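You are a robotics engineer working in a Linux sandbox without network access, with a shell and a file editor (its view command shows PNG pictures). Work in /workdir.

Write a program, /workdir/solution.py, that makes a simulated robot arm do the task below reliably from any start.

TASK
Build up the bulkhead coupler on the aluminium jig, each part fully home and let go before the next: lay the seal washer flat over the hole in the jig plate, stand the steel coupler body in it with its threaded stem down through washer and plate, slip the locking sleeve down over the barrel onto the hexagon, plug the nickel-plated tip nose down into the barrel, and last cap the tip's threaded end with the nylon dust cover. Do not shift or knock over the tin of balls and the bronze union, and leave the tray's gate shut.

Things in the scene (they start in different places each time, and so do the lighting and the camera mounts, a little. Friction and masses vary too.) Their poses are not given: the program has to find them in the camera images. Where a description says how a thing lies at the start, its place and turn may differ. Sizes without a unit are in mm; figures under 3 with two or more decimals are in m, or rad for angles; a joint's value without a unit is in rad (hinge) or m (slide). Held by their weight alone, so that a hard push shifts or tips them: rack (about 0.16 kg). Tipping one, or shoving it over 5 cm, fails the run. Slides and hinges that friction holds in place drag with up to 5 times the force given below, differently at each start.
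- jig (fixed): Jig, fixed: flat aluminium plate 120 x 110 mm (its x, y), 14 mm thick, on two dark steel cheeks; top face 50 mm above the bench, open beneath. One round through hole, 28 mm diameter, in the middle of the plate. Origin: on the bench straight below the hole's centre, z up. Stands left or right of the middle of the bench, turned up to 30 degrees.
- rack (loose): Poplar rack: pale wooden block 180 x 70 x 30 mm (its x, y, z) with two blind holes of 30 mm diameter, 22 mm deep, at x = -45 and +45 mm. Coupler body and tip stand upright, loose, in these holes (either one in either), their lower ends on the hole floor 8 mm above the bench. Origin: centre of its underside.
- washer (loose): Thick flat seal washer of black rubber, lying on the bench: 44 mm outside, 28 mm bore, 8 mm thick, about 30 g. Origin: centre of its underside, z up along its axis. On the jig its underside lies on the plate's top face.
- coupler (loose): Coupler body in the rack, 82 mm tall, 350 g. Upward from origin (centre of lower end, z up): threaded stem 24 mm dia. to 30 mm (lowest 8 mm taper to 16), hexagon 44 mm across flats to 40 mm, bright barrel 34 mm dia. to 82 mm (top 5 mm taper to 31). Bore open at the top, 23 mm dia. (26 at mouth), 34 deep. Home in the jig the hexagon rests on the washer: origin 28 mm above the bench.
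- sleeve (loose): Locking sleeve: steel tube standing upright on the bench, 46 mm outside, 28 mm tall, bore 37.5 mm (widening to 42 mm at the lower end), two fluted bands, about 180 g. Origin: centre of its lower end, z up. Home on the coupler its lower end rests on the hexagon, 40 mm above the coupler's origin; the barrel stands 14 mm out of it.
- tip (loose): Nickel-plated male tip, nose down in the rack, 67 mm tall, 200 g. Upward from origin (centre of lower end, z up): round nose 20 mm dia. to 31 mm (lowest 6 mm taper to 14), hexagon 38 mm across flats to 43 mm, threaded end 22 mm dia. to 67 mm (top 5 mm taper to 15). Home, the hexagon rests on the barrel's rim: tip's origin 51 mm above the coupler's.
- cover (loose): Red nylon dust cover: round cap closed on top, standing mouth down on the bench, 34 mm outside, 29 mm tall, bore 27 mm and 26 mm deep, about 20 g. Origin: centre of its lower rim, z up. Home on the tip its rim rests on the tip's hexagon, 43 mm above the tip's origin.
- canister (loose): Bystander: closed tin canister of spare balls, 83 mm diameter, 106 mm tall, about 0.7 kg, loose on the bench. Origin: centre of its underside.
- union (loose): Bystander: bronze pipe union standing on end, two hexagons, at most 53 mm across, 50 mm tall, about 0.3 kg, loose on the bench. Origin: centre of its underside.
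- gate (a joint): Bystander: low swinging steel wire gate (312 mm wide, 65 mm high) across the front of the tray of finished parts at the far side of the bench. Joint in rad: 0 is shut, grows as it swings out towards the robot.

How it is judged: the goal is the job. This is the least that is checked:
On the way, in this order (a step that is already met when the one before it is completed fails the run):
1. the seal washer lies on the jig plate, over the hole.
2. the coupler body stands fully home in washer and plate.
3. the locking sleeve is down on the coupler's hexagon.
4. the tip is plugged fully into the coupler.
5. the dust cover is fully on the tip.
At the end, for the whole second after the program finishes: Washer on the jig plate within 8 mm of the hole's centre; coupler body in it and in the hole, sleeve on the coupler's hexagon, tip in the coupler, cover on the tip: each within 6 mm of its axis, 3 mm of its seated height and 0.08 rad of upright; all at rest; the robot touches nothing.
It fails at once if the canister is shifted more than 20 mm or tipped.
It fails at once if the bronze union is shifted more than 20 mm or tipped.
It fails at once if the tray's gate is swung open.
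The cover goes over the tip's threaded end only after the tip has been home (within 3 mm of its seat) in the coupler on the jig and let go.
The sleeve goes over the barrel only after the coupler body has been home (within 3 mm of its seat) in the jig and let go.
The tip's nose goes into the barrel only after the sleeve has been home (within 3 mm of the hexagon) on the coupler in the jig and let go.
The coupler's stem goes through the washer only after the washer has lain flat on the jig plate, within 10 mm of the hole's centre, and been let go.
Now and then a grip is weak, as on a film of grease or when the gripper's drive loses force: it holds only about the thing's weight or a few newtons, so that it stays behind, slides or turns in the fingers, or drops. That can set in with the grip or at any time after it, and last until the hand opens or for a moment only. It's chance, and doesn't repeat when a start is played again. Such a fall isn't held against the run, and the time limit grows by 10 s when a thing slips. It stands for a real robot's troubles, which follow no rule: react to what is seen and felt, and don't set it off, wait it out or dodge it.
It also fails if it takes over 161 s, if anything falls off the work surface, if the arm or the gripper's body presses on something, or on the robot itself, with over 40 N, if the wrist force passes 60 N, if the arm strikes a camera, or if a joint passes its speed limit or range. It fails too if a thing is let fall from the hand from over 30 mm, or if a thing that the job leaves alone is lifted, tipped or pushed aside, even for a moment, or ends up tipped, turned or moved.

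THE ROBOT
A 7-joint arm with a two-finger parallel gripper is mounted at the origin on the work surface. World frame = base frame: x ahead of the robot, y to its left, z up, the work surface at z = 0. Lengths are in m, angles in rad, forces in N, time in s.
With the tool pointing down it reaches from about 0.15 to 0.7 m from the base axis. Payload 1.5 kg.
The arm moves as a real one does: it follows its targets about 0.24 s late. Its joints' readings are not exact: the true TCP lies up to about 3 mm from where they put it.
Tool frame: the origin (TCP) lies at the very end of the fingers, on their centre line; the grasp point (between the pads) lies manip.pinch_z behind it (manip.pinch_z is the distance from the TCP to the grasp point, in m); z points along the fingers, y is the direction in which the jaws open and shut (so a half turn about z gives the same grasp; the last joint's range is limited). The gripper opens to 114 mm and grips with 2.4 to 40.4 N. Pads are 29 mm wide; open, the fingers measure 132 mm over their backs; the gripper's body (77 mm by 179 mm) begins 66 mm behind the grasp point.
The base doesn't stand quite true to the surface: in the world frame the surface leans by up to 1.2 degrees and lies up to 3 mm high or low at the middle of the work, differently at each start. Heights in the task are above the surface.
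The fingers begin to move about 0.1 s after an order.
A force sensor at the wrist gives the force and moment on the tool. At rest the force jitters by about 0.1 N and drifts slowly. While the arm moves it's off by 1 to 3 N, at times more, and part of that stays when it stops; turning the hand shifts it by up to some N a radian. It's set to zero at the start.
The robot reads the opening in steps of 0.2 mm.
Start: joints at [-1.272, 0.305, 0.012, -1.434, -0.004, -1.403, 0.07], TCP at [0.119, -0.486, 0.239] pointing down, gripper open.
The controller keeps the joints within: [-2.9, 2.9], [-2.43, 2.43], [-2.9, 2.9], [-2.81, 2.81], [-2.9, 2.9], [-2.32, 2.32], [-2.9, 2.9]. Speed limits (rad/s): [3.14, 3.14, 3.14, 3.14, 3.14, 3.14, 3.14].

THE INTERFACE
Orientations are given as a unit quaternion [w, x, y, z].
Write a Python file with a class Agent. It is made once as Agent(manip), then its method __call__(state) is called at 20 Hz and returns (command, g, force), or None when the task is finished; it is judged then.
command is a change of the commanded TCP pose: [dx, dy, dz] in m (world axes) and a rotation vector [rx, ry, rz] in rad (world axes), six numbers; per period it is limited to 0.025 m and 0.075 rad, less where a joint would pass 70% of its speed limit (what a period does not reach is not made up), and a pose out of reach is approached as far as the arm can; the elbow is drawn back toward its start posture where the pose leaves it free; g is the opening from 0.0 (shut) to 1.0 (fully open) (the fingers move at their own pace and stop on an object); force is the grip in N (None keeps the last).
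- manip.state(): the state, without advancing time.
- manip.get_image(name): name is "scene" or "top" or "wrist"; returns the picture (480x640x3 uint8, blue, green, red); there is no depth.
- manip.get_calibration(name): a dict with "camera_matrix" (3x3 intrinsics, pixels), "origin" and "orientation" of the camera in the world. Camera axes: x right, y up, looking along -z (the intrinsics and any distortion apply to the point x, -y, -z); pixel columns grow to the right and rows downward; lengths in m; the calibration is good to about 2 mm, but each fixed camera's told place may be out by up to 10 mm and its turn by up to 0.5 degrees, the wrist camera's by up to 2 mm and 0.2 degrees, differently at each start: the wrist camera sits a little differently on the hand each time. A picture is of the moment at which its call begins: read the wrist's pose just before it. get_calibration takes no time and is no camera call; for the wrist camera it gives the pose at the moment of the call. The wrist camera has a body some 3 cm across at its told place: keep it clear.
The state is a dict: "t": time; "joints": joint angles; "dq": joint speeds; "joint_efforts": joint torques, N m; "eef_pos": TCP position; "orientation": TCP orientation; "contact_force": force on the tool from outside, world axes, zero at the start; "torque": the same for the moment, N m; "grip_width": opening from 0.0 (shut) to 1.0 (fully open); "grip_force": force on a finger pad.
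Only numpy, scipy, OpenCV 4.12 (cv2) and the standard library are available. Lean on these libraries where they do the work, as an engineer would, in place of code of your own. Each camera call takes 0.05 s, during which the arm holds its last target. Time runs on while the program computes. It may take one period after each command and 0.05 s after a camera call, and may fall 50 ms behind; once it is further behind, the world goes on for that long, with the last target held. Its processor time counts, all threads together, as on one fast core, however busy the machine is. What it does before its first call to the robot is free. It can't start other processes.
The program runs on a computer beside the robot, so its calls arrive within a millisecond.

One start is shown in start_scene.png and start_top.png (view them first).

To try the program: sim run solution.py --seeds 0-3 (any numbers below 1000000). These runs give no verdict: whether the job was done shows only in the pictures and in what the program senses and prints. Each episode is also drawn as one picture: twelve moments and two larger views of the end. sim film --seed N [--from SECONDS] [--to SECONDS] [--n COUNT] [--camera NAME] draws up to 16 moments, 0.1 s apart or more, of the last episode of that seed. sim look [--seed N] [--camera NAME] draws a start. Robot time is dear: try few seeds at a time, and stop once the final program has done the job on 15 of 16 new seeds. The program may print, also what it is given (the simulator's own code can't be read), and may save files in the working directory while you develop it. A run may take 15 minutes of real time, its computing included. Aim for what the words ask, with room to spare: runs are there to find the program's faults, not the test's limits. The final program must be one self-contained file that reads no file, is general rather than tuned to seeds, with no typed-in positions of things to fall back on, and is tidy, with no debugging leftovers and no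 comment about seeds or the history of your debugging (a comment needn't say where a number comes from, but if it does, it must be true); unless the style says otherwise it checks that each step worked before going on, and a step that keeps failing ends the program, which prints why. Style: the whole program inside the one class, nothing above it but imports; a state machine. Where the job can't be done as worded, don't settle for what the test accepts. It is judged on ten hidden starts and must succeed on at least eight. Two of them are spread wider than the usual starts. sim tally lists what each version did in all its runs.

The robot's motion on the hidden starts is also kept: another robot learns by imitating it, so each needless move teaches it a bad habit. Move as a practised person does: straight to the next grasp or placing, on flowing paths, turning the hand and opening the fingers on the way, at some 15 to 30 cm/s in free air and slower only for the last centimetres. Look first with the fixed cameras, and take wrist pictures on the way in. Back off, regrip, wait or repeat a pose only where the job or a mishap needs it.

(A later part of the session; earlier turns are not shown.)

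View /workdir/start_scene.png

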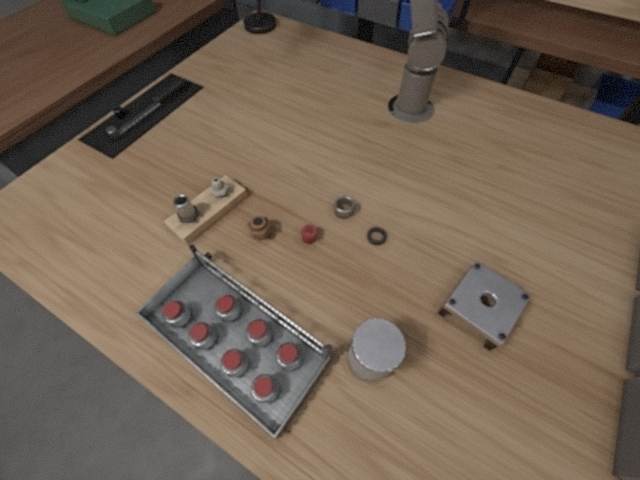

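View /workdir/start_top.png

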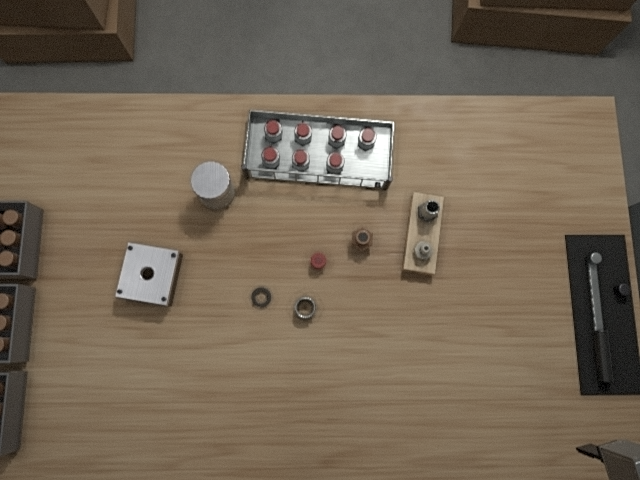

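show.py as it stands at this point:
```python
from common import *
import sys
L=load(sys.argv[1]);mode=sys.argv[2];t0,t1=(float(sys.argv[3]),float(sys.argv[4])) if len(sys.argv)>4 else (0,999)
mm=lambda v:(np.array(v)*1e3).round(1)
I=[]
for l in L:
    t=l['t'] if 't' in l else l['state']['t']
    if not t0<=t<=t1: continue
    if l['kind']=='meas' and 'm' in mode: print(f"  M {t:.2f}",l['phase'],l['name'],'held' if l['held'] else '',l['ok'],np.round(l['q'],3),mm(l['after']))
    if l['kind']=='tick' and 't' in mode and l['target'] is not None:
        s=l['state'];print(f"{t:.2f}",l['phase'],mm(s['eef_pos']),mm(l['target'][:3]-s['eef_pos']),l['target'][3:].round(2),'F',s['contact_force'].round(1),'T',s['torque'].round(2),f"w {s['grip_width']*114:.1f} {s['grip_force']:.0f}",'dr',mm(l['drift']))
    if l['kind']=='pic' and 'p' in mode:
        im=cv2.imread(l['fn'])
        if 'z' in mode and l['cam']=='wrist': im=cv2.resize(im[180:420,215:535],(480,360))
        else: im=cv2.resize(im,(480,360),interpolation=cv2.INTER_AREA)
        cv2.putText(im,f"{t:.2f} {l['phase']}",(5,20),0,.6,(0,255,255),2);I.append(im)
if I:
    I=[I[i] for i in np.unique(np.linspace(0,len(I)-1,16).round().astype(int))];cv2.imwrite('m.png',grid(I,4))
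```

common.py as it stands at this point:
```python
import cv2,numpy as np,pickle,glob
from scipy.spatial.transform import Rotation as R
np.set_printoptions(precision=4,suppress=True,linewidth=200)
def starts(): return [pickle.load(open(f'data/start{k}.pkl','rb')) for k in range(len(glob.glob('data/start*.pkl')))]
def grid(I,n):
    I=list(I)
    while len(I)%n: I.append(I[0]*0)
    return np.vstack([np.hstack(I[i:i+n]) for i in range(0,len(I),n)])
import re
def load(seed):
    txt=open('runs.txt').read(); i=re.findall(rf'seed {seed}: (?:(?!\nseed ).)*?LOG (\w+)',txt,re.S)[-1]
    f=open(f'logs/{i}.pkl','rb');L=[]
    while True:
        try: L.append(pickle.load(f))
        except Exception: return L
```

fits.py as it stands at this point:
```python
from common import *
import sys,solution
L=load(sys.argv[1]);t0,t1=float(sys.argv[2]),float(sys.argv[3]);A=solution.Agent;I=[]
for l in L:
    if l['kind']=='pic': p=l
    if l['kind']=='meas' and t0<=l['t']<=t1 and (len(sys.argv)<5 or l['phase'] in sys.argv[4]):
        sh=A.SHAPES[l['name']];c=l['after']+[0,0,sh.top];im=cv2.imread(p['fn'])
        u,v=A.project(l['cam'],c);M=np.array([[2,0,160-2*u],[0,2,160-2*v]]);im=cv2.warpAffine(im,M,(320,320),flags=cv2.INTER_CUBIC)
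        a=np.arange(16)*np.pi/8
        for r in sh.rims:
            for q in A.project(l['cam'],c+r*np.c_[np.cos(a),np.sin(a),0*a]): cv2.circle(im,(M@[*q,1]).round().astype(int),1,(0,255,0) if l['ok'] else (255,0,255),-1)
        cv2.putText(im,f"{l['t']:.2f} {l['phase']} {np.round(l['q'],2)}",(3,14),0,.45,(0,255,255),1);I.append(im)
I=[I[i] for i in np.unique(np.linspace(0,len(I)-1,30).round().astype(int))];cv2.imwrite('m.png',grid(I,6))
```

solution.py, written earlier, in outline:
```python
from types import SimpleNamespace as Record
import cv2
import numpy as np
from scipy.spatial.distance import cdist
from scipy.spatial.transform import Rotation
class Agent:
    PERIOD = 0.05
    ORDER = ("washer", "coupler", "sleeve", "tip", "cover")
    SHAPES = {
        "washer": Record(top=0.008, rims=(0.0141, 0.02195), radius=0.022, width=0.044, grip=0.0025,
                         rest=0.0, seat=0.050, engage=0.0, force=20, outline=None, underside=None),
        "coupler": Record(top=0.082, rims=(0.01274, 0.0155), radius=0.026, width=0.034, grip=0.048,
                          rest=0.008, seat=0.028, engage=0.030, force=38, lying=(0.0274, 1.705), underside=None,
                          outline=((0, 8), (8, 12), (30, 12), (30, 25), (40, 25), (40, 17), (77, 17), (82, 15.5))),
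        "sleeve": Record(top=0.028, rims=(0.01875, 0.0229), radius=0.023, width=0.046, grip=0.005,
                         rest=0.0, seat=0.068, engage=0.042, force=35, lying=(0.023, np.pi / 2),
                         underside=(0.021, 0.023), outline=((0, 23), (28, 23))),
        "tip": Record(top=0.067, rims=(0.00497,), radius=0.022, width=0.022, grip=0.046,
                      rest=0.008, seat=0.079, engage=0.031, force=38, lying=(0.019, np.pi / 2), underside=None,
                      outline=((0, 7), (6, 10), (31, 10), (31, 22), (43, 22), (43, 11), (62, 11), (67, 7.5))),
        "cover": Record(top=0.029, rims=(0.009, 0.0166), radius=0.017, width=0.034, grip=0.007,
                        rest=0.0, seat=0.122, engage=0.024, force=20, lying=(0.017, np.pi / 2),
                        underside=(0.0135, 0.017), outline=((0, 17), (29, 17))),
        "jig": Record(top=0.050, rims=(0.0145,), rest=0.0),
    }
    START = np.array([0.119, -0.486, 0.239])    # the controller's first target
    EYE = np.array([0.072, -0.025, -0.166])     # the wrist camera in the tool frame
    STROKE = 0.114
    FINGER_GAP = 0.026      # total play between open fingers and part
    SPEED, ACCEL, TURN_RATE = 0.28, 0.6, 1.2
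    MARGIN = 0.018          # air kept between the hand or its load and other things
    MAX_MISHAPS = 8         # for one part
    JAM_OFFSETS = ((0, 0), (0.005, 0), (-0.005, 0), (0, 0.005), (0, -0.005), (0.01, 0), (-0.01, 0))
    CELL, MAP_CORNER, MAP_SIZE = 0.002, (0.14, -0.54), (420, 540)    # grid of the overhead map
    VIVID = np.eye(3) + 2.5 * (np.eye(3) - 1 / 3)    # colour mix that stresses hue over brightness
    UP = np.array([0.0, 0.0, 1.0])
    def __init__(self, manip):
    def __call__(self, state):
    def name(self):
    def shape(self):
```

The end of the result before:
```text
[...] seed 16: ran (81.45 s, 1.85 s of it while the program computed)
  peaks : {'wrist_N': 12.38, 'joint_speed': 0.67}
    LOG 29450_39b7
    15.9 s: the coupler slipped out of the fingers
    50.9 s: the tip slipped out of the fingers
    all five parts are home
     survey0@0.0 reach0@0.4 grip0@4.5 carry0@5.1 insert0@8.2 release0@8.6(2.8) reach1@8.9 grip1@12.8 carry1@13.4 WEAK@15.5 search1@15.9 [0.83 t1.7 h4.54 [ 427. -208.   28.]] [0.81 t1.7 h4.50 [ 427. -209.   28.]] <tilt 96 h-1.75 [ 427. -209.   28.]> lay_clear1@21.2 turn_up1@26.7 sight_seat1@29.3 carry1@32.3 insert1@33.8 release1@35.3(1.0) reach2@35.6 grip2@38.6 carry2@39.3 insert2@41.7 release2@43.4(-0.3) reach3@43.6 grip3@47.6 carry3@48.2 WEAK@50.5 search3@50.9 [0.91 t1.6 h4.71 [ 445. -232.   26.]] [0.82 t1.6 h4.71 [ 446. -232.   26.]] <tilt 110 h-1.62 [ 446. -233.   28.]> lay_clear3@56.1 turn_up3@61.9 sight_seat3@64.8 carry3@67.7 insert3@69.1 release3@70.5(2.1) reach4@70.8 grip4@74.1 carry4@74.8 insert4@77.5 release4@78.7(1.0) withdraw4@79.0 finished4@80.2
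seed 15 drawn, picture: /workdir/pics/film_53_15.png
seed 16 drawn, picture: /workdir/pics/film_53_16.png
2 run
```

```bash
cd /workdir && python3 show.py 15 mp 0 8.4; python3 show.py 15 t 6.8 7.8
```

View /workdir/m.png

```text
  M 2.45 reach washer  True [0.627 0.438 0.999] [571.1 -37.7   0. ]
  M 2.65 reach washer  True [0.693 0.438 0.981] [571.5 -37.1  -1.9]
  M 2.85 reach washer  True [0.642 0.542 0.978] [571.8 -36.8  -3.7]
  M 3.05 reach washer  True [0.643 0.458 1.003] [572.  -37.   -3.6]
  M 3.25 reach washer  True [0.766 0.479 0.986] [571.6 -38.3  -3.3]
  M 3.45 reach washer  True [0.771 0.667 0.994] [571.3 -38.9  -2.8]
  M 3.65 reach washer  True [0.79  0.812 0.997] [571.1 -39.1  -2.3]
  M 3.85 reach washer  True [0.78  0.792 0.995] [571.  -39.1  -2.2]
  M 4.60 grip washer held True [0.726 0.771 0.996] [ 1.7  0.1 -1.5]
  M 4.75 carry washer held True [0.699 0.729 1.01 ] [ 1.7  0.1 -1.7]
  M 4.90 carry washer held True [0.699 0.75  1.011] [ 1.7  0.1 -1.6]
  M 5.05 carry washer held True [0.721 0.688 1.025] [ 2.1  0.3 -1. ]
  M 5.20 carry washer held True [0.75  0.833 1.022] [ 2.2  0.4 -1. ]
  M 5.35 carry washer held True [0.778 0.771 1.016] [ 2.   0.3 -1.3]
  M 5.50 carry washer held True [0.796 0.812 1.013] [ 1.8  0.1 -1.4]
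  M 5.65 carry washer held True [0.801 0.75  1.021] [ 2.   0.3 -1.2]
  M 5.65 carry jig  False [0.268 0.5   0.985] [631.6 247.1  -1.8]
  M 5.80 carry washer held True [0.801 0.792 1.015] [ 1.9  0.2 -1.4]
  M 5.80 carry jig  True [0.652 0.625 0.957] [631.4 254.9  -3.8]
  M 5.95 carry washer held True [0.793 0.729 1.015] [ 1.9  0.2 -1.4]
  M 5.95 carry jig  True [0.664 0.583 1.013] [631.1 253.3  -3. ]
  M 6.10 carry washer held True [0.766 0.792 1.019] [ 2.   0.3 -1.3]
  M 6.10 carry jig  True [0.682 0.542 0.971] [631.1 253.1  -3.8]
  M 6.25 carry washer held True [0.768 0.833 1.02 ] [ 2.1  0.3 -1.2]
  M 6.25 carry jig  True [0.767 0.458 0.986] [631.1 252.7  -4. ]
  M 6.40 carry washer held True [0.747 0.833 1.019] [ 2.   0.2 -1.2]
  M 6.55 carry washer held True [0.697 0.812 1.019] [ 2.1  0.2 -1.3]
  M 6.70 carry washer held True [0.64  0.771 1.02 ] [ 2.1  0.2 -1.3]
  M 6.85 carry washer held True [0.664 0.792 1.02 ] [ 2.1  0.2 -1.3]
  M 7.45 insert washer held True [0.607 0.792 1.027] [ 2.3  0.2 -0.7]
  M 7.75 reach washer  True [0.66  0.729 1.011] [632.1 251.8  53.3]
  M 7.90 reach washer  True [0.702 0.833 1.003] [631.9 252.7  53.4]
  M 8.05 reach washer  True [0.689 0.75  1.008] [631.9 252.7  53.5]
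  M 8.20 reach washer  True [0.672 0.688 1.014] [632.  252.6  53.6]
6.80 carry [630.8 251.3  73.1] [ -1.7   0.6 -18.7] [0.26 0.  ] F [-1.2 -0.1 -1.1] T [ 0.03 -0.05  0.03] w 42.8 20 dr [-0.   0.6 -0.6]
6.85 carry [630.4 251.2  69.2] [ -1.3   0.7 -16.5] [0.26 0.  ] F [-1.4  0.2 -0.4] T [ 0.03 -0.04  0.01] w 42.8 20 dr [ 0.   0.6 -0.6]
6.95 carry [630.1 251.3  63. ] [ -1.1   0.7 -10.7] [0.26 0.  ] F [-1.2  0.5 -0.1] T [ 0.04 -0.05  0.01] w 42.8 20 dr [ 0.   0.6 -0.6]
7.00 insert [629.9 251.3  60.5] [-0.8  0.6 -9.6] [0.26 0.  ] F [-1.5 -0.2  0.1] T [ 0.03 -0.03 -0.  ] w 42.8 20 dr [ 0.   0.6 -0.6]
7.05 insert [629.8 251.4  58.3] [-0.7  0.5 -8.8] [0.26 0.  ] F [-1.1 -0.1 -0.1] T [ 0.04 -0.04  0.01] w 42.8 20 dr [ 0.   0.6 -0.6]
7.10 insert [629.6 251.5  56.5] [-0.6  0.4 -8.2] [0.26 0.  ] F [-0.4 -0.2 -0.1] T [ 0.05 -0.02 -0.  ] w 42.8 20 dr [ 0.   0.6 -0.6]
7.15 insert [629.6 251.5  55. ] [-0.6  0.4 -7.6] [0.26 0.  ] F [-0.7 -0.2 -0.6] T [ 0.05 -0.05  0.  ] w 42.8 20 dr [ 0.   0.6 -0.6]
7.20 insert [629.6 251.6  53.9] [-0.5  0.3 -7.2] [0.26 0.  ] F [-0.7 -0.4  1.8] T [0.07 0.01 0.02] w 42.8 20 dr [ 0.   0.6 -0.6]
7.25 insert [629.6 251.5  53.8] [-0.6  0.4 -7.8] [0.26 0.  ] F [-1.  -0.4  5.8] T [0.16 0.04 0.01] w 42.8 20 dr [ 0.   0.6 -0.6]
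7.30 insert [629.6 251.5  53.8] [-0.6  0.4 -8.5] [0.26 0.  ] F [-1.3 -0.3  7.7] T [0.18 0.06 0.01] w 42.8 20 dr [ 0.   0.6 -0.6]
7.35 insert [629.6 251.6  53.8] [-0.6  0.3 -9.1] [0.26 0.  ] F [-2.  -0.5  9.8] T [0.12 0.26 0.01] w 42.8 20 dr [ 0.   0.6 -0.6]
7.40 insert [629.6 251.6  53.7] [-0.6  0.4  0. ] [0.26 0.  ] F [-2.8 -0.8 11.7] T [0.1  0.37 0.01] w 42.8 20 dr [ 0.   0.6 -0.6]
7.45 release [629.6 251.6  53.7] [-0.6  0.3  0. ] [0.26 0.  ] F [-3.5 -0.8 13.3] T [0.08 0.5  0.02] w 42.8 20 dr [ 0.   0.6 -0.6]
7.55 release [629.6 251.6  53.7] [-0.6  0.3  0. ] [0.26 0.  ] F [-3.  -0.8 13.5] T [0.09 0.38 0.  ] w 42.8 20 dr [ 0.   0.6 -0.6]
7.60 release [629.6 251.6  53.7] [-0.5  0.3  0. ] [0.26 0.  ] F [-1.8 -0.5 11.9] T [ 0.15  0.18 -0.01] w 42.8 20 dr [ 0.   0.6 -0.6]
7.65 release [630.  251.1  53.5] [-0.9  0.8  0.3] [0.26 0.  ] F [-0.7 -1.8  3.7] T [-0.09 -0.07  0.02] w 45.3 0 dr [ 0.   0.6 -0.6]
7.70 release [630.6 249.7  53.4] [-1.5  2.2  0.4] [0.26 0.  ] F [-0.4 -1.2  1.9] T [-0.17 -0.17  0.01] w 49.8 1 dr [ 0.   0.6 -0.6]
7.75 reach [630.8 247.6  53.4] [-1.8  4.3  2.4] [0.26 0.  ] F [-0.7 -2.7  6.8] T [ 0.09 -0.08  0.02] w 55.2 4 dr [ 0.1  0.5 -0.5]
```

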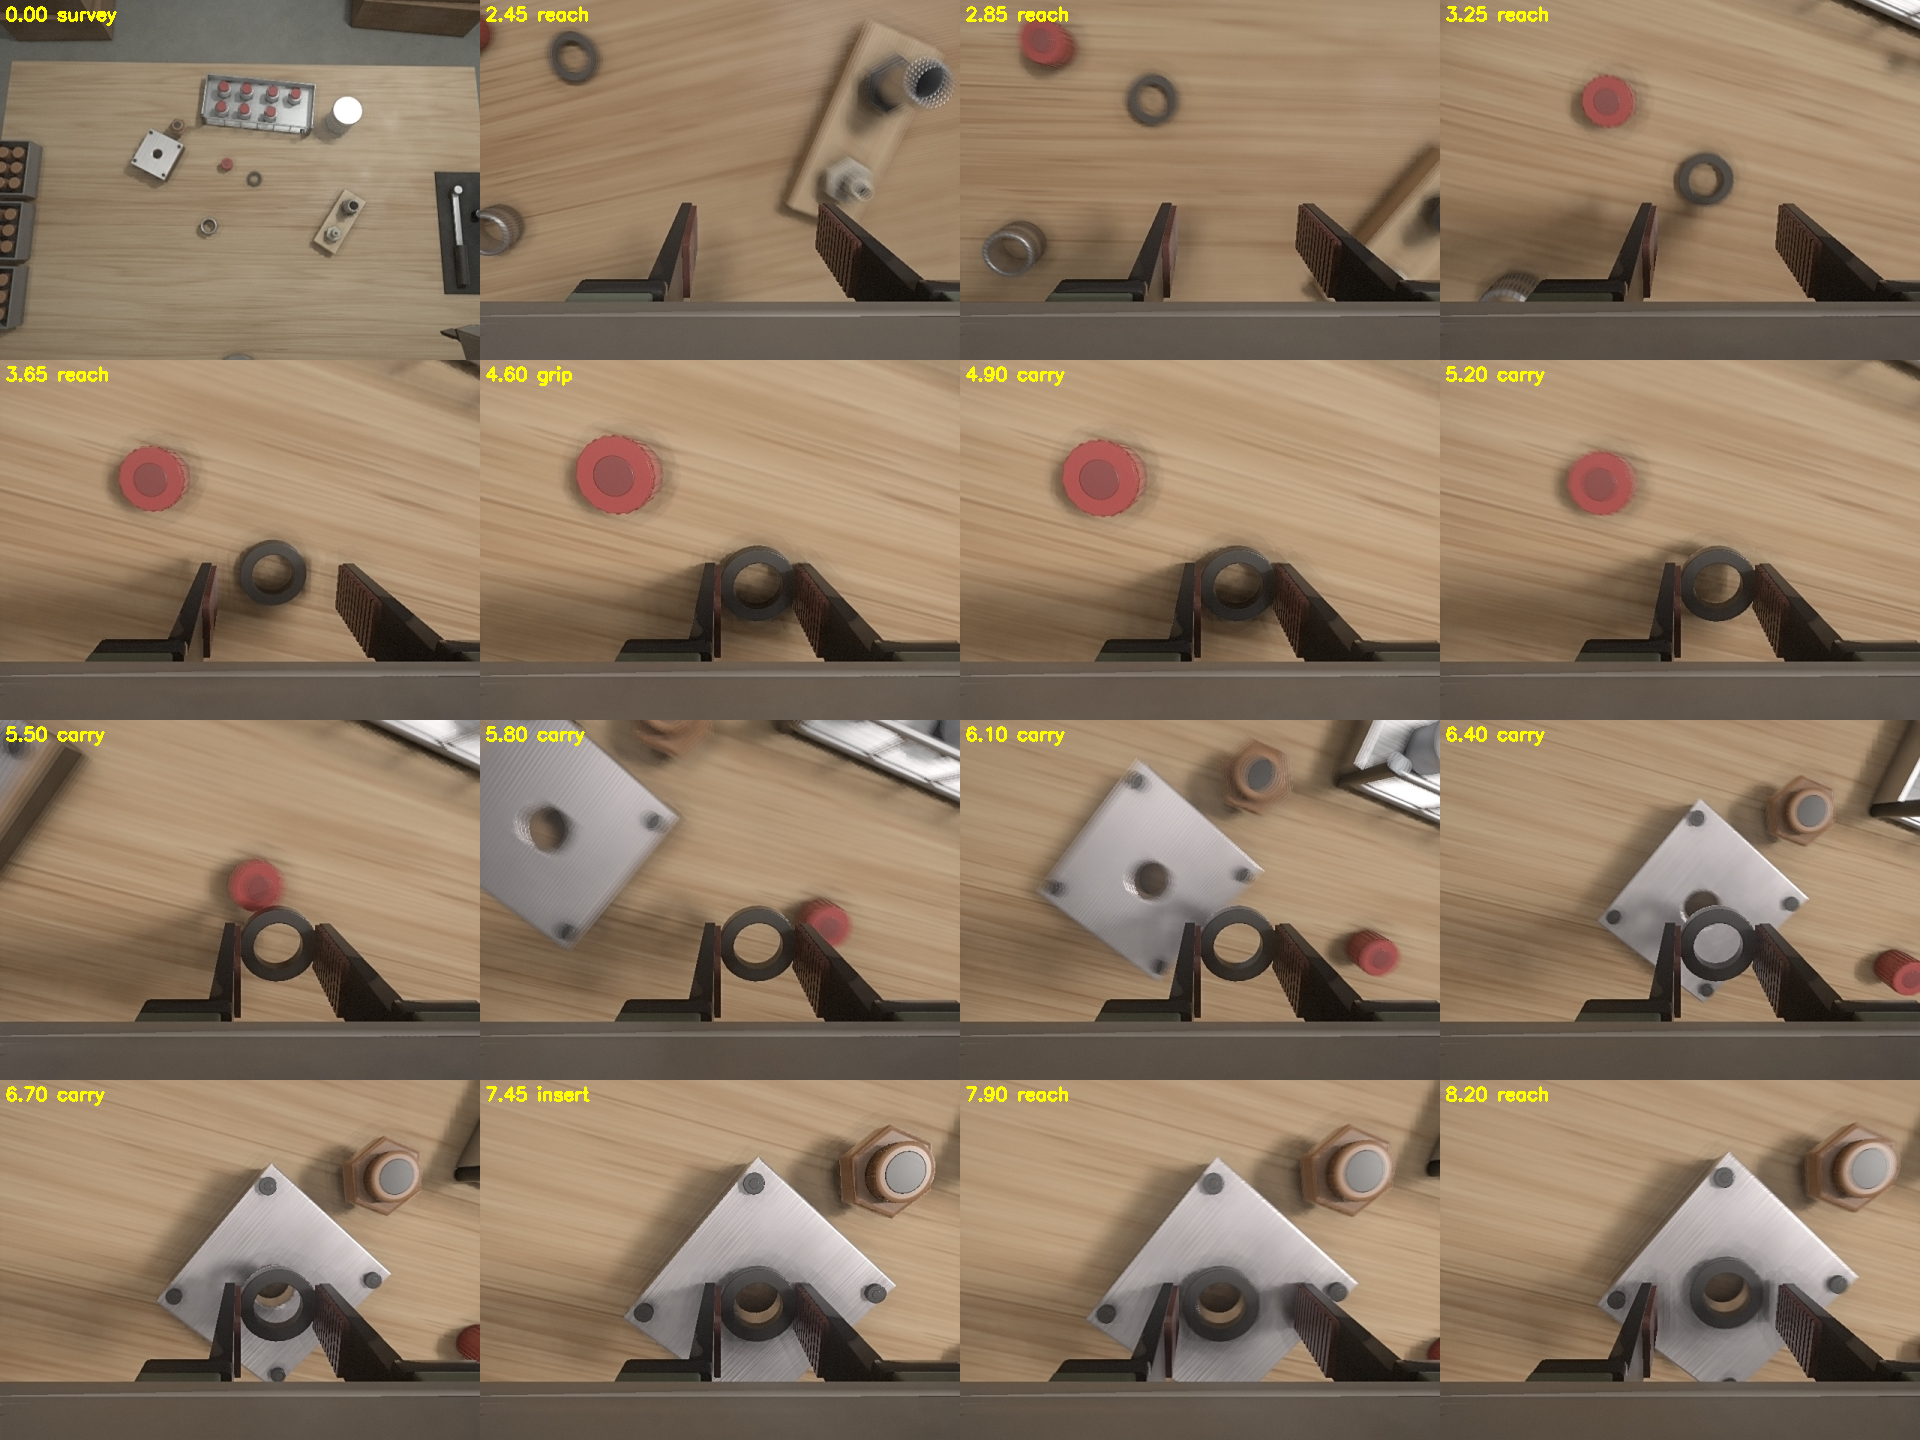

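```bash
cd /workdir && cat > t2.py <<'E'
from common import *
txt=open('runs.txt').read()
for seed in range(1,17):
    try: L=load(seed)
    except Exception as e: continue
    M=[l for l in L if l['kind']=='meas' and l['ok']]
    J=[l for l in M if l['name']=='jig' and l['t']<16]
    W=[l for l in M if l['name']=='washer' and not l['held'] and l['after'][2]>0.03]
    if not J or not W: continue
    z=W[min(3,len(W)-1)]['after'][2]
    out=[]
    for l in J:
        cz=l['cam'][2][2]; zb=l['before'][2]+0.05
        out.append(l['q'][2]*(cz-z)/(cz-zb))
    W0=[l for l in M if l['name']=='washer' and not l['held'] and l['after'][2]<0.03][-1]['after']
    print(seed,'true',round(z*1e3-50,1),'est',round(J[-1]['after'][2]*1e3,1),'washer',round(W0[2]*1e3,1),'d',np.linalg.norm(W0[:2]-J[-1]['after'][:2]).round(2),np.round(out,3))
E
python3 t2.py; sim film --seed 14 --from 81.2 --to 84 --n 8 --camera wrist
```

```text
1 true 2.7 est 2.6 washer 2.5 d 0.27 [1.008 1.005 1.007]
2 true 5.0 est 5.0 washer 0.9 d 0.47 [0.966 0.965 0.969 0.979]
3 true -3.4 est -3.0 washer -2.2 d 0.23 [1.018 0.998 1.006 0.996]
4 true 4.9 est 4.9 washer 5.8 d 0.19 [1.007 1.006 1.001 1.006 1.002]
5 true -3.7 est -4.8 washer 1.0 d 0.34 [0.987 0.997 0.992 0.99  0.989]
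6 true 5.4 est 6.0 washer 6.0 d 0.17 [1.005 1.    1.002 1.004]
7 true -2.3 est -2.0 washer 1.2 d 0.22 [0.998 0.998 1.001]
8 true 2.4 est 1.2 washer 2.6 d 0.19 [0.986 0.987 0.981 0.984]
10 true 1.5 est 0.7 washer 0.1 d 0.17 [1.005 1.004 0.998 0.997 1.003]
11 true -3.5 est -4.6 washer 0.1 d 0.42 [0.996 0.995 0.963 0.965 0.99 ]
12 true 3.4 est 1.2 washer 1.4 d 0.25 [1.004 0.994 0.988]
13 true 3.8 est 3.0 washer 3.2 d 0.1 [1.008 1.005 0.997 0.995 0.999 1.    0.997 0.998 0.996 1.002]
14 true 5.2 est 3.1 washer 3.4 d 0.15 [1.001 0.998 1.004 0.997 0.995]
15 true 3.6 est -4.0 washer -2.2 d 0.3 [0.931 0.978 0.942 0.954]
16 true 8.9 est 5.9 washer 4.4 d 0.5 [1.014 1.008 1.   ]
picture: /workdir/pics/part_1_14.png
```

View /workdir/pics/part_1_14.png

```bash
cd /workdir && python3 show.py 14 mp 81 93; python3 fits.py 15 5.7 6.3 >/dev/null; cp m.png m0.png; python3 show.py 14 p 81 93
```

View /workdir/m.png

View /workdir/m0.png

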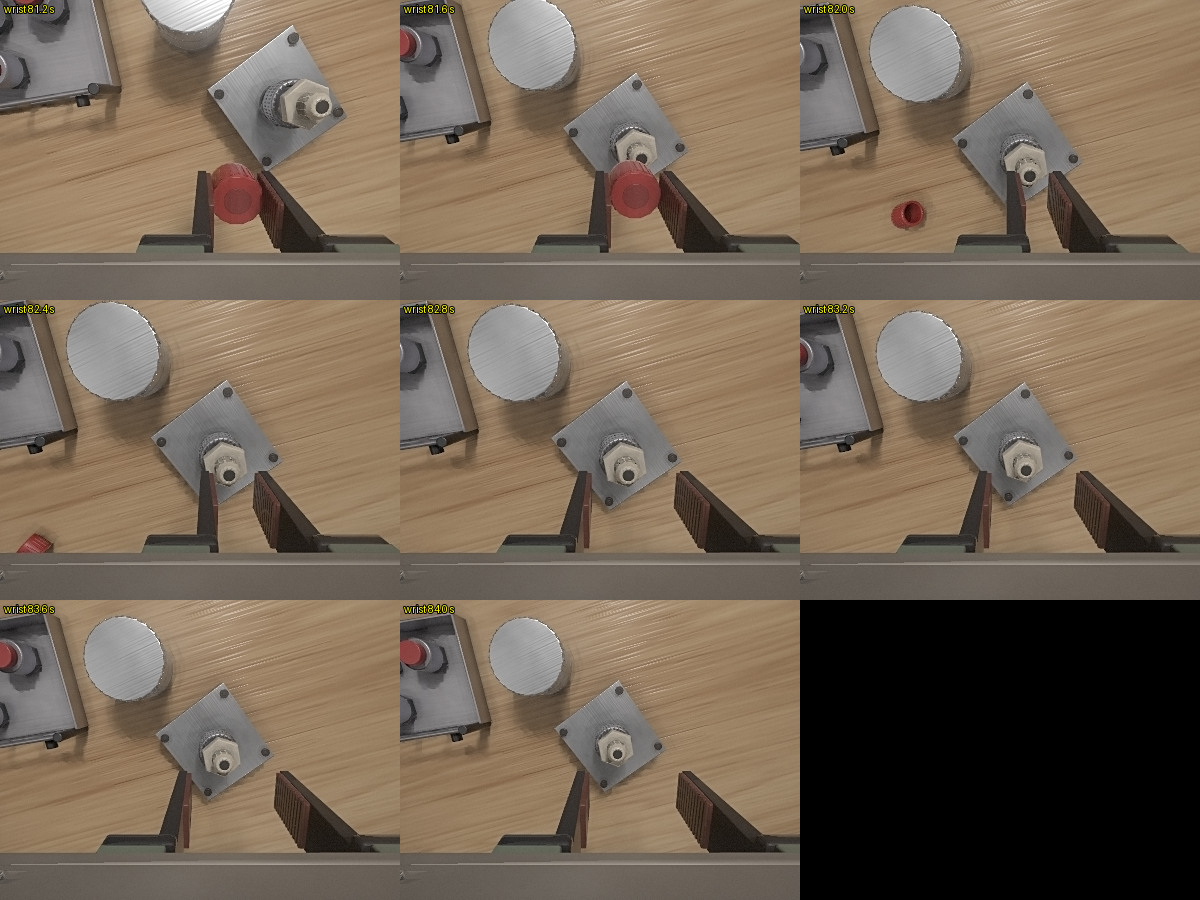

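```text
  M 81.10 carry cover held True [0.658 0.583 1.009] [ 0.5 -0.2 -7.4]
  M 81.35 carry cover held True [0.68  0.667 1.011] [ 0.5 -0.  -7.4]
  M 81.60 carry cover held True [0.698 0.646 0.985] [  0.6   0.3 -12. ]
  M 81.85 carry cover held False [0.168 0.292 0.973] [  0.6   0.3 -14. ]
  M 82.55 withdraw cover  False [0.389 0.417 0.996] [ 618.8 -277.7  127.2]
  M 82.70 withdraw cover  False [0.373 0.438 0.999] [ 618.8 -277.7  127.2]
  M 82.85 withdraw cover  False [0.365 0.354 0.995] [ 618.8 -277.7  127.2]
  M 83.00 withdraw cover  False [0.391 0.396 1.   ] [ 618.8 -277.7  127.2]
```

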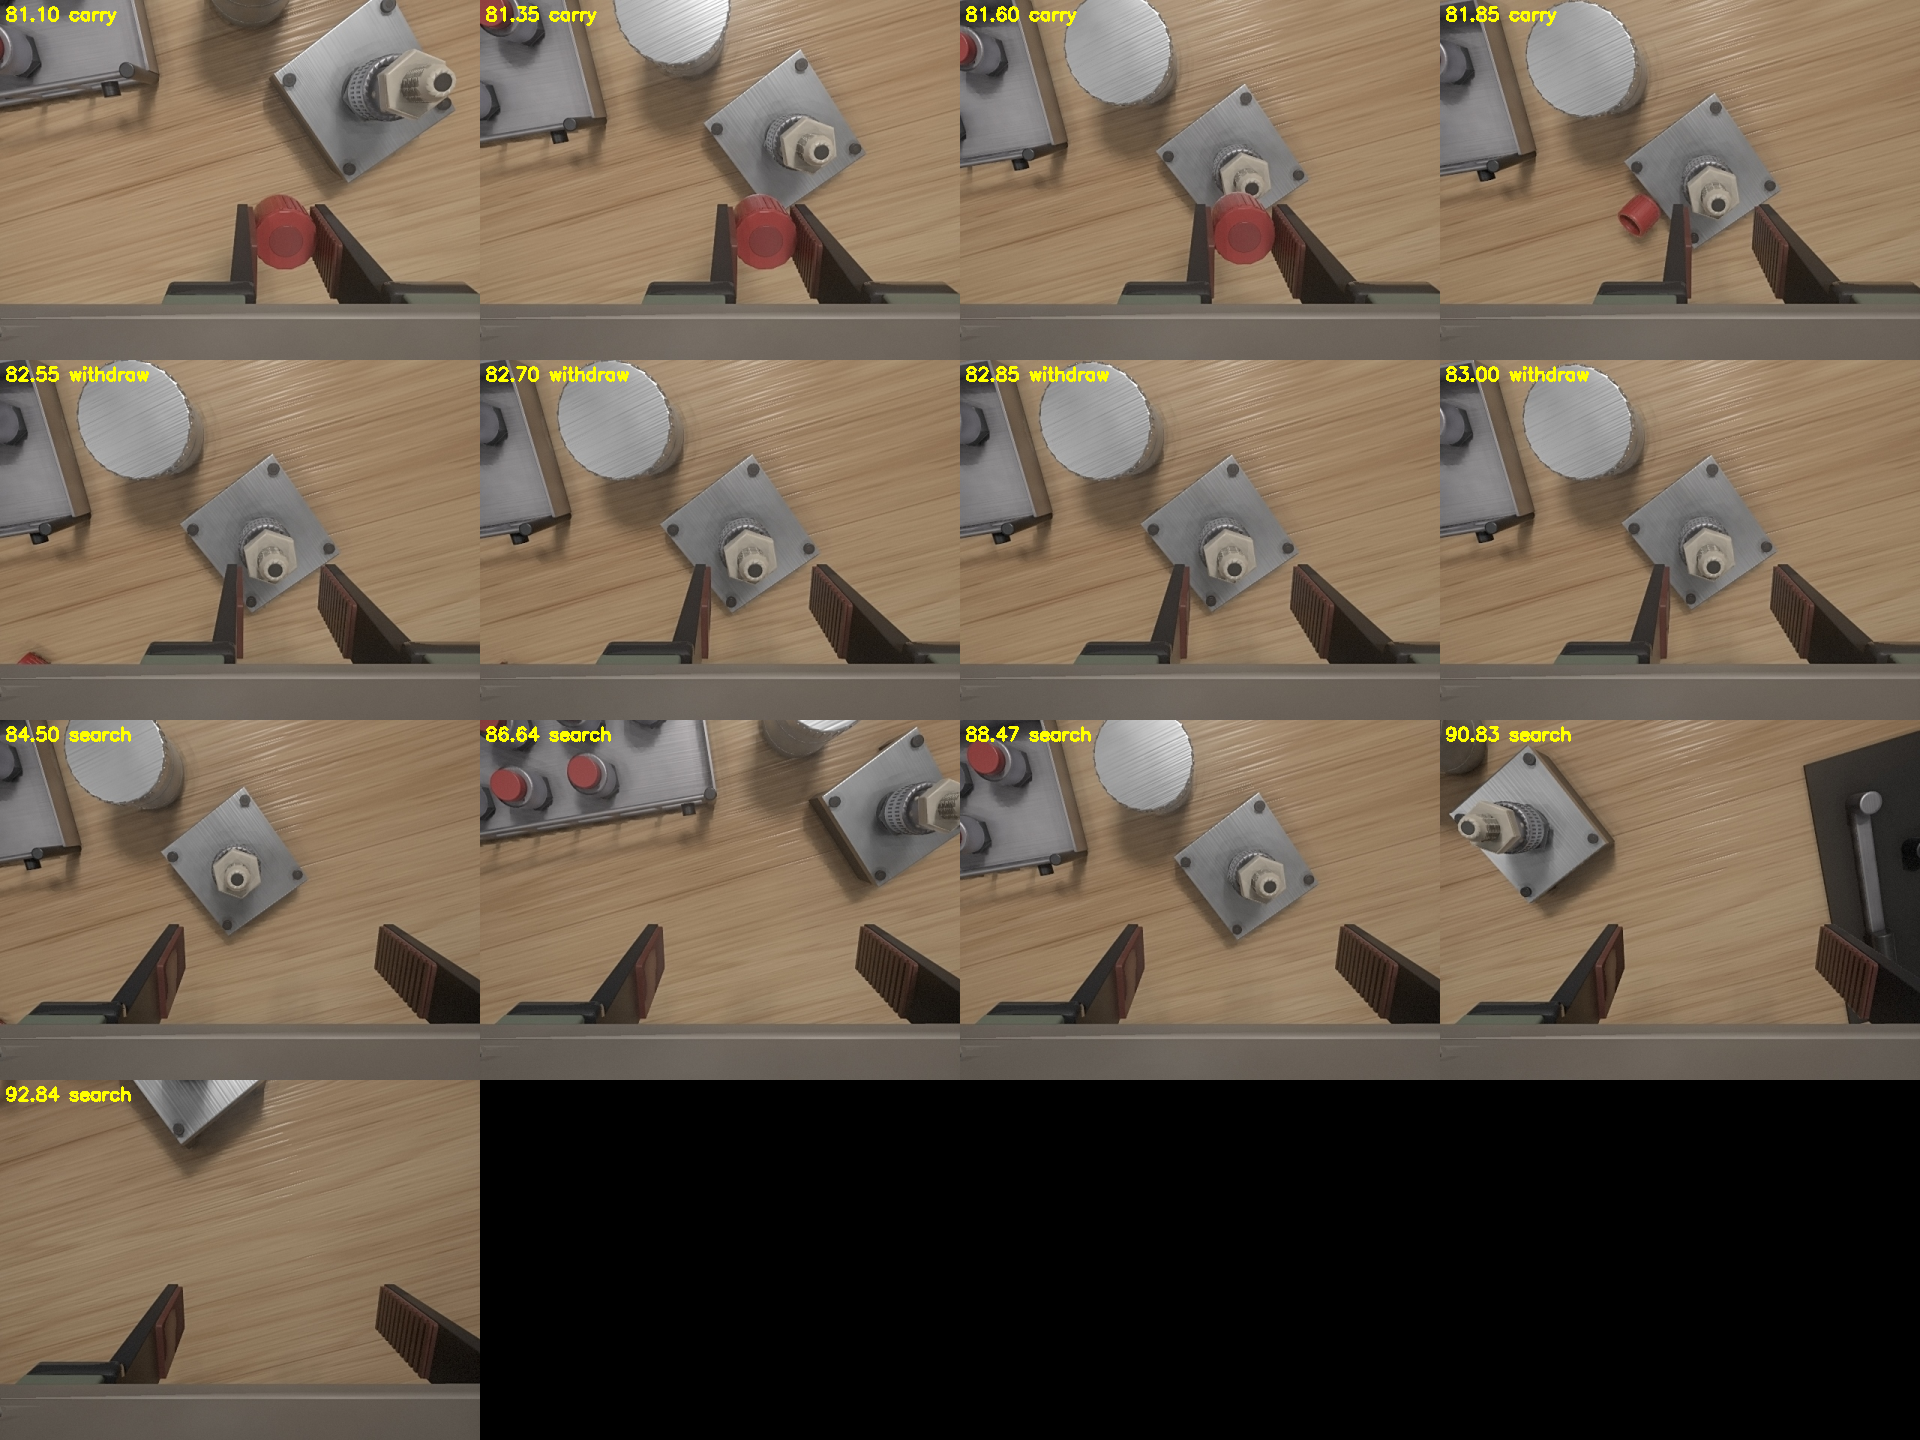

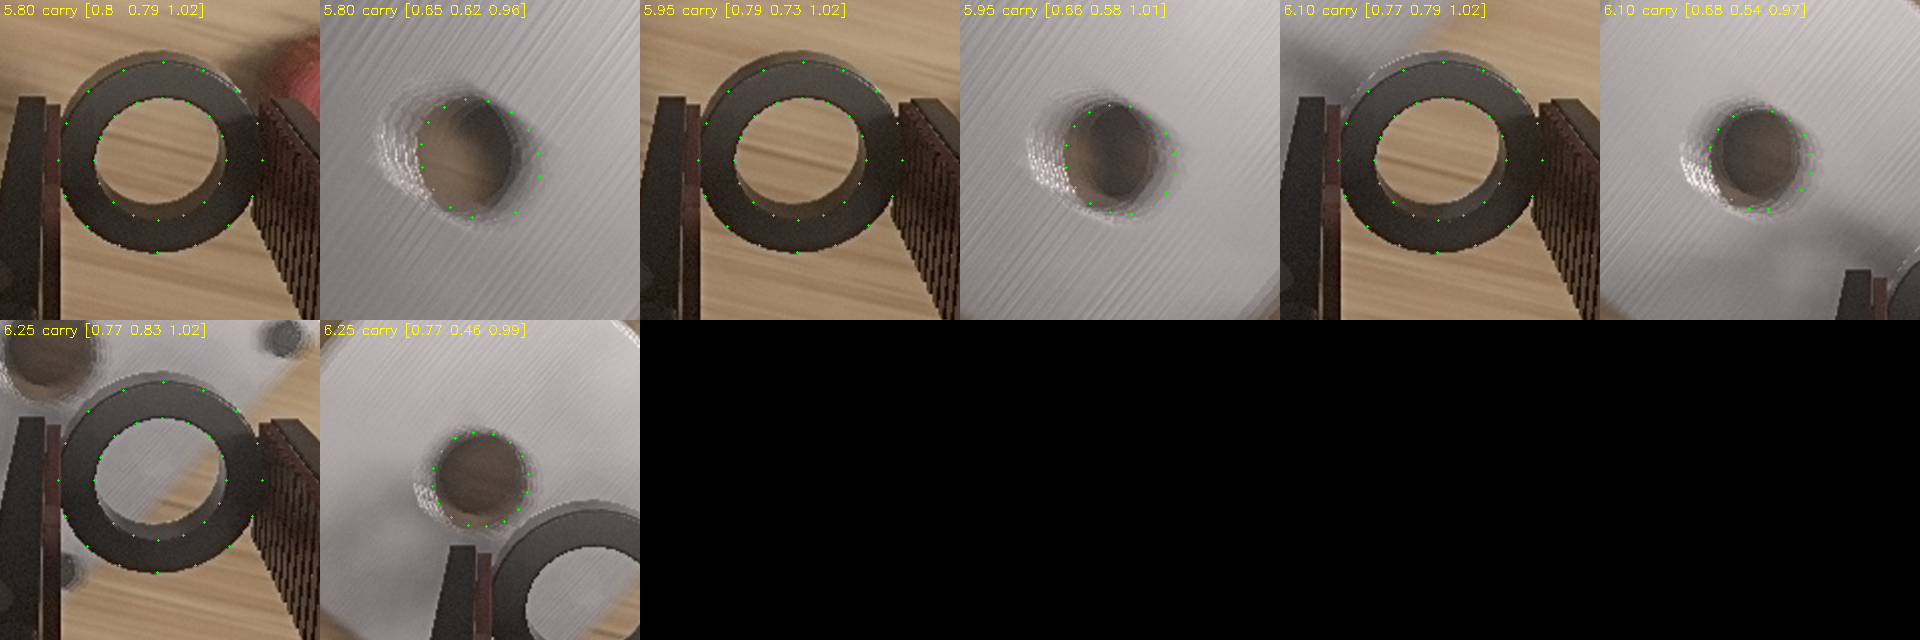

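```bash
cd /workdir && cat > t3.py <<'E'
from common import *
import collections
D=collections.defaultdict(list)
for seed in range(1,17):
    try: L=load(seed)
    except Exception as e: continue
    for l in L:
        if l['kind']=='meas' and l['q'] is not None:
            k='held' if l['held'] else ('stack' if l['after'][2]>0.02 else 'bench')
            D[l['name'],k].append([*l['q'],l['ok'],seed,l['t']])
for k in sorted(D):
    a=np.array(D[k]); o=a[a[:,3]>0]; f=a[a[:,3]==0]
    print(k,len(o),'score',np.percentile(o[:,0],[0,2,10,50]).round(2),'agree',np.percentile(o[:,1],[0,2,10,50]).round(2),'fail',len(f),[(int(r[4]),round(r[5],1),round(r[0],2),round(r[1],2)) for r in f if r[0]>0.3][:9])
E
python3 t3.py | sed 's/np.float64//g'
```

```text
('coupler', 'bench') 57 score [0.43 0.47 0.61 0.68] agree [0.33 0.39 0.51 0.65] fail 0 []
('coupler', 'held') 203 score [0.48 0.5  0.54 0.62] agree [0.42 0.45 0.55 0.71] fail 4 []
('coupler', 'stack') 147 score [0.42 0.44 0.54 0.65] agree [0.33 0.39 0.54 0.67] fail 0 []
('cover', 'bench') 88 score [0.4  0.43 0.49 0.64] agree [0.29 0.38 0.44 0.58] fail 9 [(14, (77.6), (0.31), (0.33)), (16, (72.8), (0.38), (0.38))]
('cover', 'held') 145 score [0.33 0.4  0.43 0.59] agree [0.44 0.46 0.52 0.62] fail 4 []
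('cover', 'stack') 76 score [0.45 0.47 0.52 0.65] agree [0.42 0.48 0.53 0.62] fail 4 [(14, (82.6), (0.39), (0.42)), (14, (82.7), (0.37), (0.44)), (14, (82.8), (0.37), (0.35)), (14, (83.0), (0.39), (0.4))]
('jig', 'bench') 67 score [0.65 0.67 0.72 0.86] agree [0.44 0.44 0.55 0.71] fail 1 []
('sleeve', 'bench') 77 score [0.56 0.58 0.64 0.8 ] agree [0.29 0.34 0.39 0.52] fail 2 [(1, (19.3), (0.61), (0.29)), (2, (19.6), (0.66), (0.27))]
('sleeve', 'held') 117 score [0.45 0.48 0.51 0.66] agree [0.27 0.33 0.37 0.62] fail 12 [(4, (19.6), (0.63), (0.27)), (4, (19.9), (0.52), (0.28)), (4, (20.4), (0.53), (0.29)), (6, (19.6), (0.56), (0.3)), (6, (19.8), (0.47), (0.32)), (6, (20.1), (0.46), (0.32)), (6, (20.8), (0.48), (0.3)), (6, (21.1), (0.45), (0.25)), (8, (19.2), (0.61), (0.29))]
('tip', 'bench') 62 score [0.35 0.51 0.79 0.92] agree [0.4  0.5  0.72 0.98] fail 3 [(4, (25.2), (0.39), (0.58)), (5, (27.1), (0.31), (0.46)), (16, (46.3), (0.34), (0.5))]
('tip', 'held') 182 score [0.75 0.76 0.79 0.84] agree [0.67 0.92 0.92 1.  ] fail 4 []
('tip', 'stack') 55 score [0.84 0.84 0.88 0.91] agree [0.92 0.92 0.96 1.  ] fail 0 []
('washer', 'bench') 131 score [0.51 0.6  0.65 0.78] agree [0.33 0.39 0.5  0.69] fail 0 []
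('washer', 'held') 312 score [0.43 0.56 0.6  0.72] agree [0.27 0.53 0.6  0.72] fail 4 []
('washer', 'stack') 142 score [0.56 0.57 0.62 0.68] agree [0.33 0.38 0.5  0.75] fail 0 []
```

```bash
cd /workdir && cat > t4.py <<'E'
from common import *
from solution import Agent
a=Agent(None)
for seed in range(1,17):
    try: L=load(seed)
    except Exception as e: continue
    out=[];bad=[]
    for l in L:
        if l['kind']=='pic': pic=l
        if l['kind']=='meas' and l['name']=='cover':
            im=cv2.GaussianBlur(cv2.transform(np.sqrt(np.float32(cv2.imread(pic['fn']))), a.VIVID), (0, 0), 0.7)
            b,g,r=a.sample(im,l['cam'],(l['after']+0.029*a.UP+0.013*a.circle(12))[None]).mean(axis=(0,1))
            (out if l['ok'] else bad).append(round(float((r-g)/(r+g+b)),2))
    if out: print(seed,min(out),max(out),bad)
E
python3 t4.py
```

```text
2 0.23 0.54 []
3 0.2 0.54 []
4 0.16 0.46 []
5 0.19 0.51 []
6 0.17 0.47 []
7 0.19 0.51 []
10 0.41 0.56 [0.11]
11 0.47 0.55 [0.15, 0.15, 0.14, 0.14, 0.14, 0.14, 0.14, 0.18]
12 0.33 0.61 [0.13]
13 0.24 0.48 []
14 0.47 0.52 [0.36, 0.08, 0.02, 0.02, 0.02, 0.02]
16 0.42 0.48 [0.32]
```

```bash
cd /workdir && sed -i 's/(out if l\[.ok.\] else bad).append(round(float((r-g)\/(r+g+b)),2))/v=round(float((r-g)\/(r+g+b)),2); (out if l["ok"] else bad).append(v); (l["ok"] and v<0.4) and print("   ",seed,round(l["t"],1),l["phase"],l["held"],v,np.round(l["q"],2))/' t4.py && python3 t4.py
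```

```text
    2 37.5 grip True 0.34 [0.41 0.57 0.99]
    2 37.7 carry True 0.34 [0.4  0.58 1.  ]
    2 38.0 carry True 0.34 [0.41 0.59 1.01]
    2 38.2 carry True 0.32 [0.4  0.68 1.01]
    2 38.5 carry True 0.31 [0.43 0.69 1.  ]
    2 38.7 carry True 0.3 [0.45 0.76 1.  ]
    2 39.0 carry True 0.31 [0.48 0.65 1.  ]
    2 39.2 carry True 0.25 [0.47 0.65 0.99]
    2 39.5 carry True 0.25 [0.46 0.67 1.  ]
    2 40.8 insert True 0.23 [0.47 0.6  1.01]
2 0.23 0.54 []
    3 35.9 grip True 0.29 [0.41 0.59 1.  ]
    3 37.2 grip True 0.28 [0.43 0.6  1.  ]
    3 37.5 carry True 0.29 [0.43 0.6  1.02]
    3 37.7 carry True 0.27 [0.43 0.6  1.02]
    3 38.0 carry True 0.26 [0.45 0.64 1.01]
    3 38.2 carry True 0.24 [0.43 0.57 1.01]
    3 38.5 carry True 0.2 [0.43 0.58 1.01]
    3 38.7 carry True 0.21 [0.43 0.55 1.01]
    3 39.0 carry True 0.22 [0.43 0.66 1.01]
    3 40.8 insert True 0.21 [0.33 0.59 1.06]
3 0.2 0.54 []
    4 33.9 reach False 0.38 [0.59 0.66 1.  ]
    4 34.1 reach False 0.38 [0.6  0.61 1.  ]
    4 34.3 reach False 0.37 [0.62 0.56 1.  ]
    4 35.3 grip True 0.28 [0.57 0.55 1.  ]
    4 35.5 carry True 0.28 [0.59 0.56 1.01]
    4 35.8 carry True 0.27 [0.6  0.51 1.01]
    4 36.0 carry True 0.22 [0.6  0.52 1.01]
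    4 36.3 carry True 0.22 [0.62 0.52 1.01]
    4 36.5 carry True 0.21 [0.65 0.57 1.01]
    4 36.8 carry True 0.21 [0.64 0.6  1.01]
    4 37.0 carry True 0.2 [0.6  0.58 1.01]
    4 37.3 carry True 0.16 [0.55 0.57 1.01]
    4 37.5 carry True 0.17 [0.51 0.56 1.  ]
    4 38.8 insert True 0.18 [0.55 0.53 1.01]
    4 39.1 withdraw False 0.34 [0.6  0.55 1.  ]
    4 39.3 withdraw False 0.34 [0.59 0.55 1.  ]
    4 39.4 withdraw False 0.33 [0.58 0.59 1.  ]
    4 39.6 withdraw False 0.34 [0.6  0.55 1.01]
    4 39.7 withdraw False 0.35 [0.57 0.61 1.01]
    4 39.9 withdraw False 0.35 [0.57 0.58 1.01]
    4 40.0 withdraw False 0.36 [0.6  0.64 1.01]
4 0.16 0.46 []
    5 35.2 reach False 0.27 [0.55 0.6  1.  ]
    5 35.4 reach False 0.3 [0.51 0.45 1.01]
    5 35.6 reach False 0.39 [0.49 0.56 1.01]
    5 37.3 grip True 0.34 [0.42 0.46 1.01]
    5 37.5 carry True 0.33 [0.43 0.54 1.01]
    5 37.8 carry True 0.29 [0.45 0.44 1.02]
    5 38.0 carry True 0.25 [0.43 0.44 1.02]
    5 38.3 carry True 0.25 [0.44 0.54 1.02]
    5 38.5 carry True 0.27 [0.4  0.53 1.02]
    5 38.8 carry True 0.27 [0.44 0.56 1.02]
    5 39.0 carry True 0.27 [0.43 0.58 1.02]
    5 39.3 carry True 0.25 [0.47 0.58 1.02]
    5 39.5 carry True 0.19 [0.51 0.56 1.02]
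    5 39.8 carry True 0.23 [0.52 0.55 1.01]
    5 41.3 insert True 0.22 [0.52 0.57 1.02]
5 0.19 0.51 []
    6 35.3 grip True 0.29 [0.54 0.68 0.99]
    6 35.5 carry True 0.29 [0.55 0.69 1.01]
    6 35.8 carry True 0.28 [0.57 0.69 1.01]
    6 36.0 carry True 0.25 [0.57 0.74 1.01]
    6 36.3 carry True 0.25 [0.57 0.67 1.01]
    6 36.5 carry True 0.24 [0.57 0.68 1.01]
    6 36.8 carry True 0.24 [0.57 0.73 1.01]
    6 37.0 carry True 0.23 [0.59 0.75 1.01]
    6 37.3 carry True 0.17 [0.6  0.76 1.01]
    6 37.5 carry True 0.2 [0.62 0.81 1.01]
    6 39.0 insert True 0.19 [0.59 0.73 1.02]
    6 39.4 withdraw False 0.38 [0.64 0.67 1.  ]
    6 39.5 withdraw False 0.38 [0.65 0.7  1.  ]
    6 39.6 withdraw False 0.38 [0.65 0.66 1.  ]
    6 39.8 withdraw False 0.38 [0.67 0.72 1.  ]
6 0.17 0.47 []
    7 34.4 grip True 0.29 [0.41 0.56 0.99]
    7 35.8 grip True 0.31 [0.43 0.52 1.  ]
    7 36.0 carry True 0.31 [0.44 0.52 1.01]
    7 36.2 carry True 0.29 [0.44 0.48 1.01]
    7 36.5 carry True 0.27 [0.46 0.55 1.01]
    7 36.8 carry True 0.26 [0.46 0.56 1.01]
    7 37.0 carry True 0.24 [0.46 0.47 1.01]
    7 37.2 carry True 0.2 [0.48 0.47 1.01]
    7 37.5 carry True 0.19 [0.45 0.45 1.01]
    7 37.8 carry True 0.21 [0.47 0.46 1.01]
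    7 39.0 insert True 0.21 [0.46 0.51 1.01]
7 0.19 0.51 []
10 0.41 0.56 [0.11]
11 0.47 0.55 [0.15, 0.15, 0.14, 0.14, 0.14, 0.14, 0.14, 0.18]
    12 68.8 reach False 0.33 [0.47 0.54 1.02]
12 0.33 0.61 [0.13]
    13 48.9 reach False 0.24 [0.57 0.58 0.96]
    13 49.0 reach False 0.28 [0.6  0.38 1.  ]
    13 49.4 reach False 0.38 [0.64 0.54 1.01]
13 0.24 0.48 []
14 0.47 0.52 [0.36, 0.08, 0.02, 0.02, 0.02, 0.02]
16 0.42 0.48 [0.32]
```

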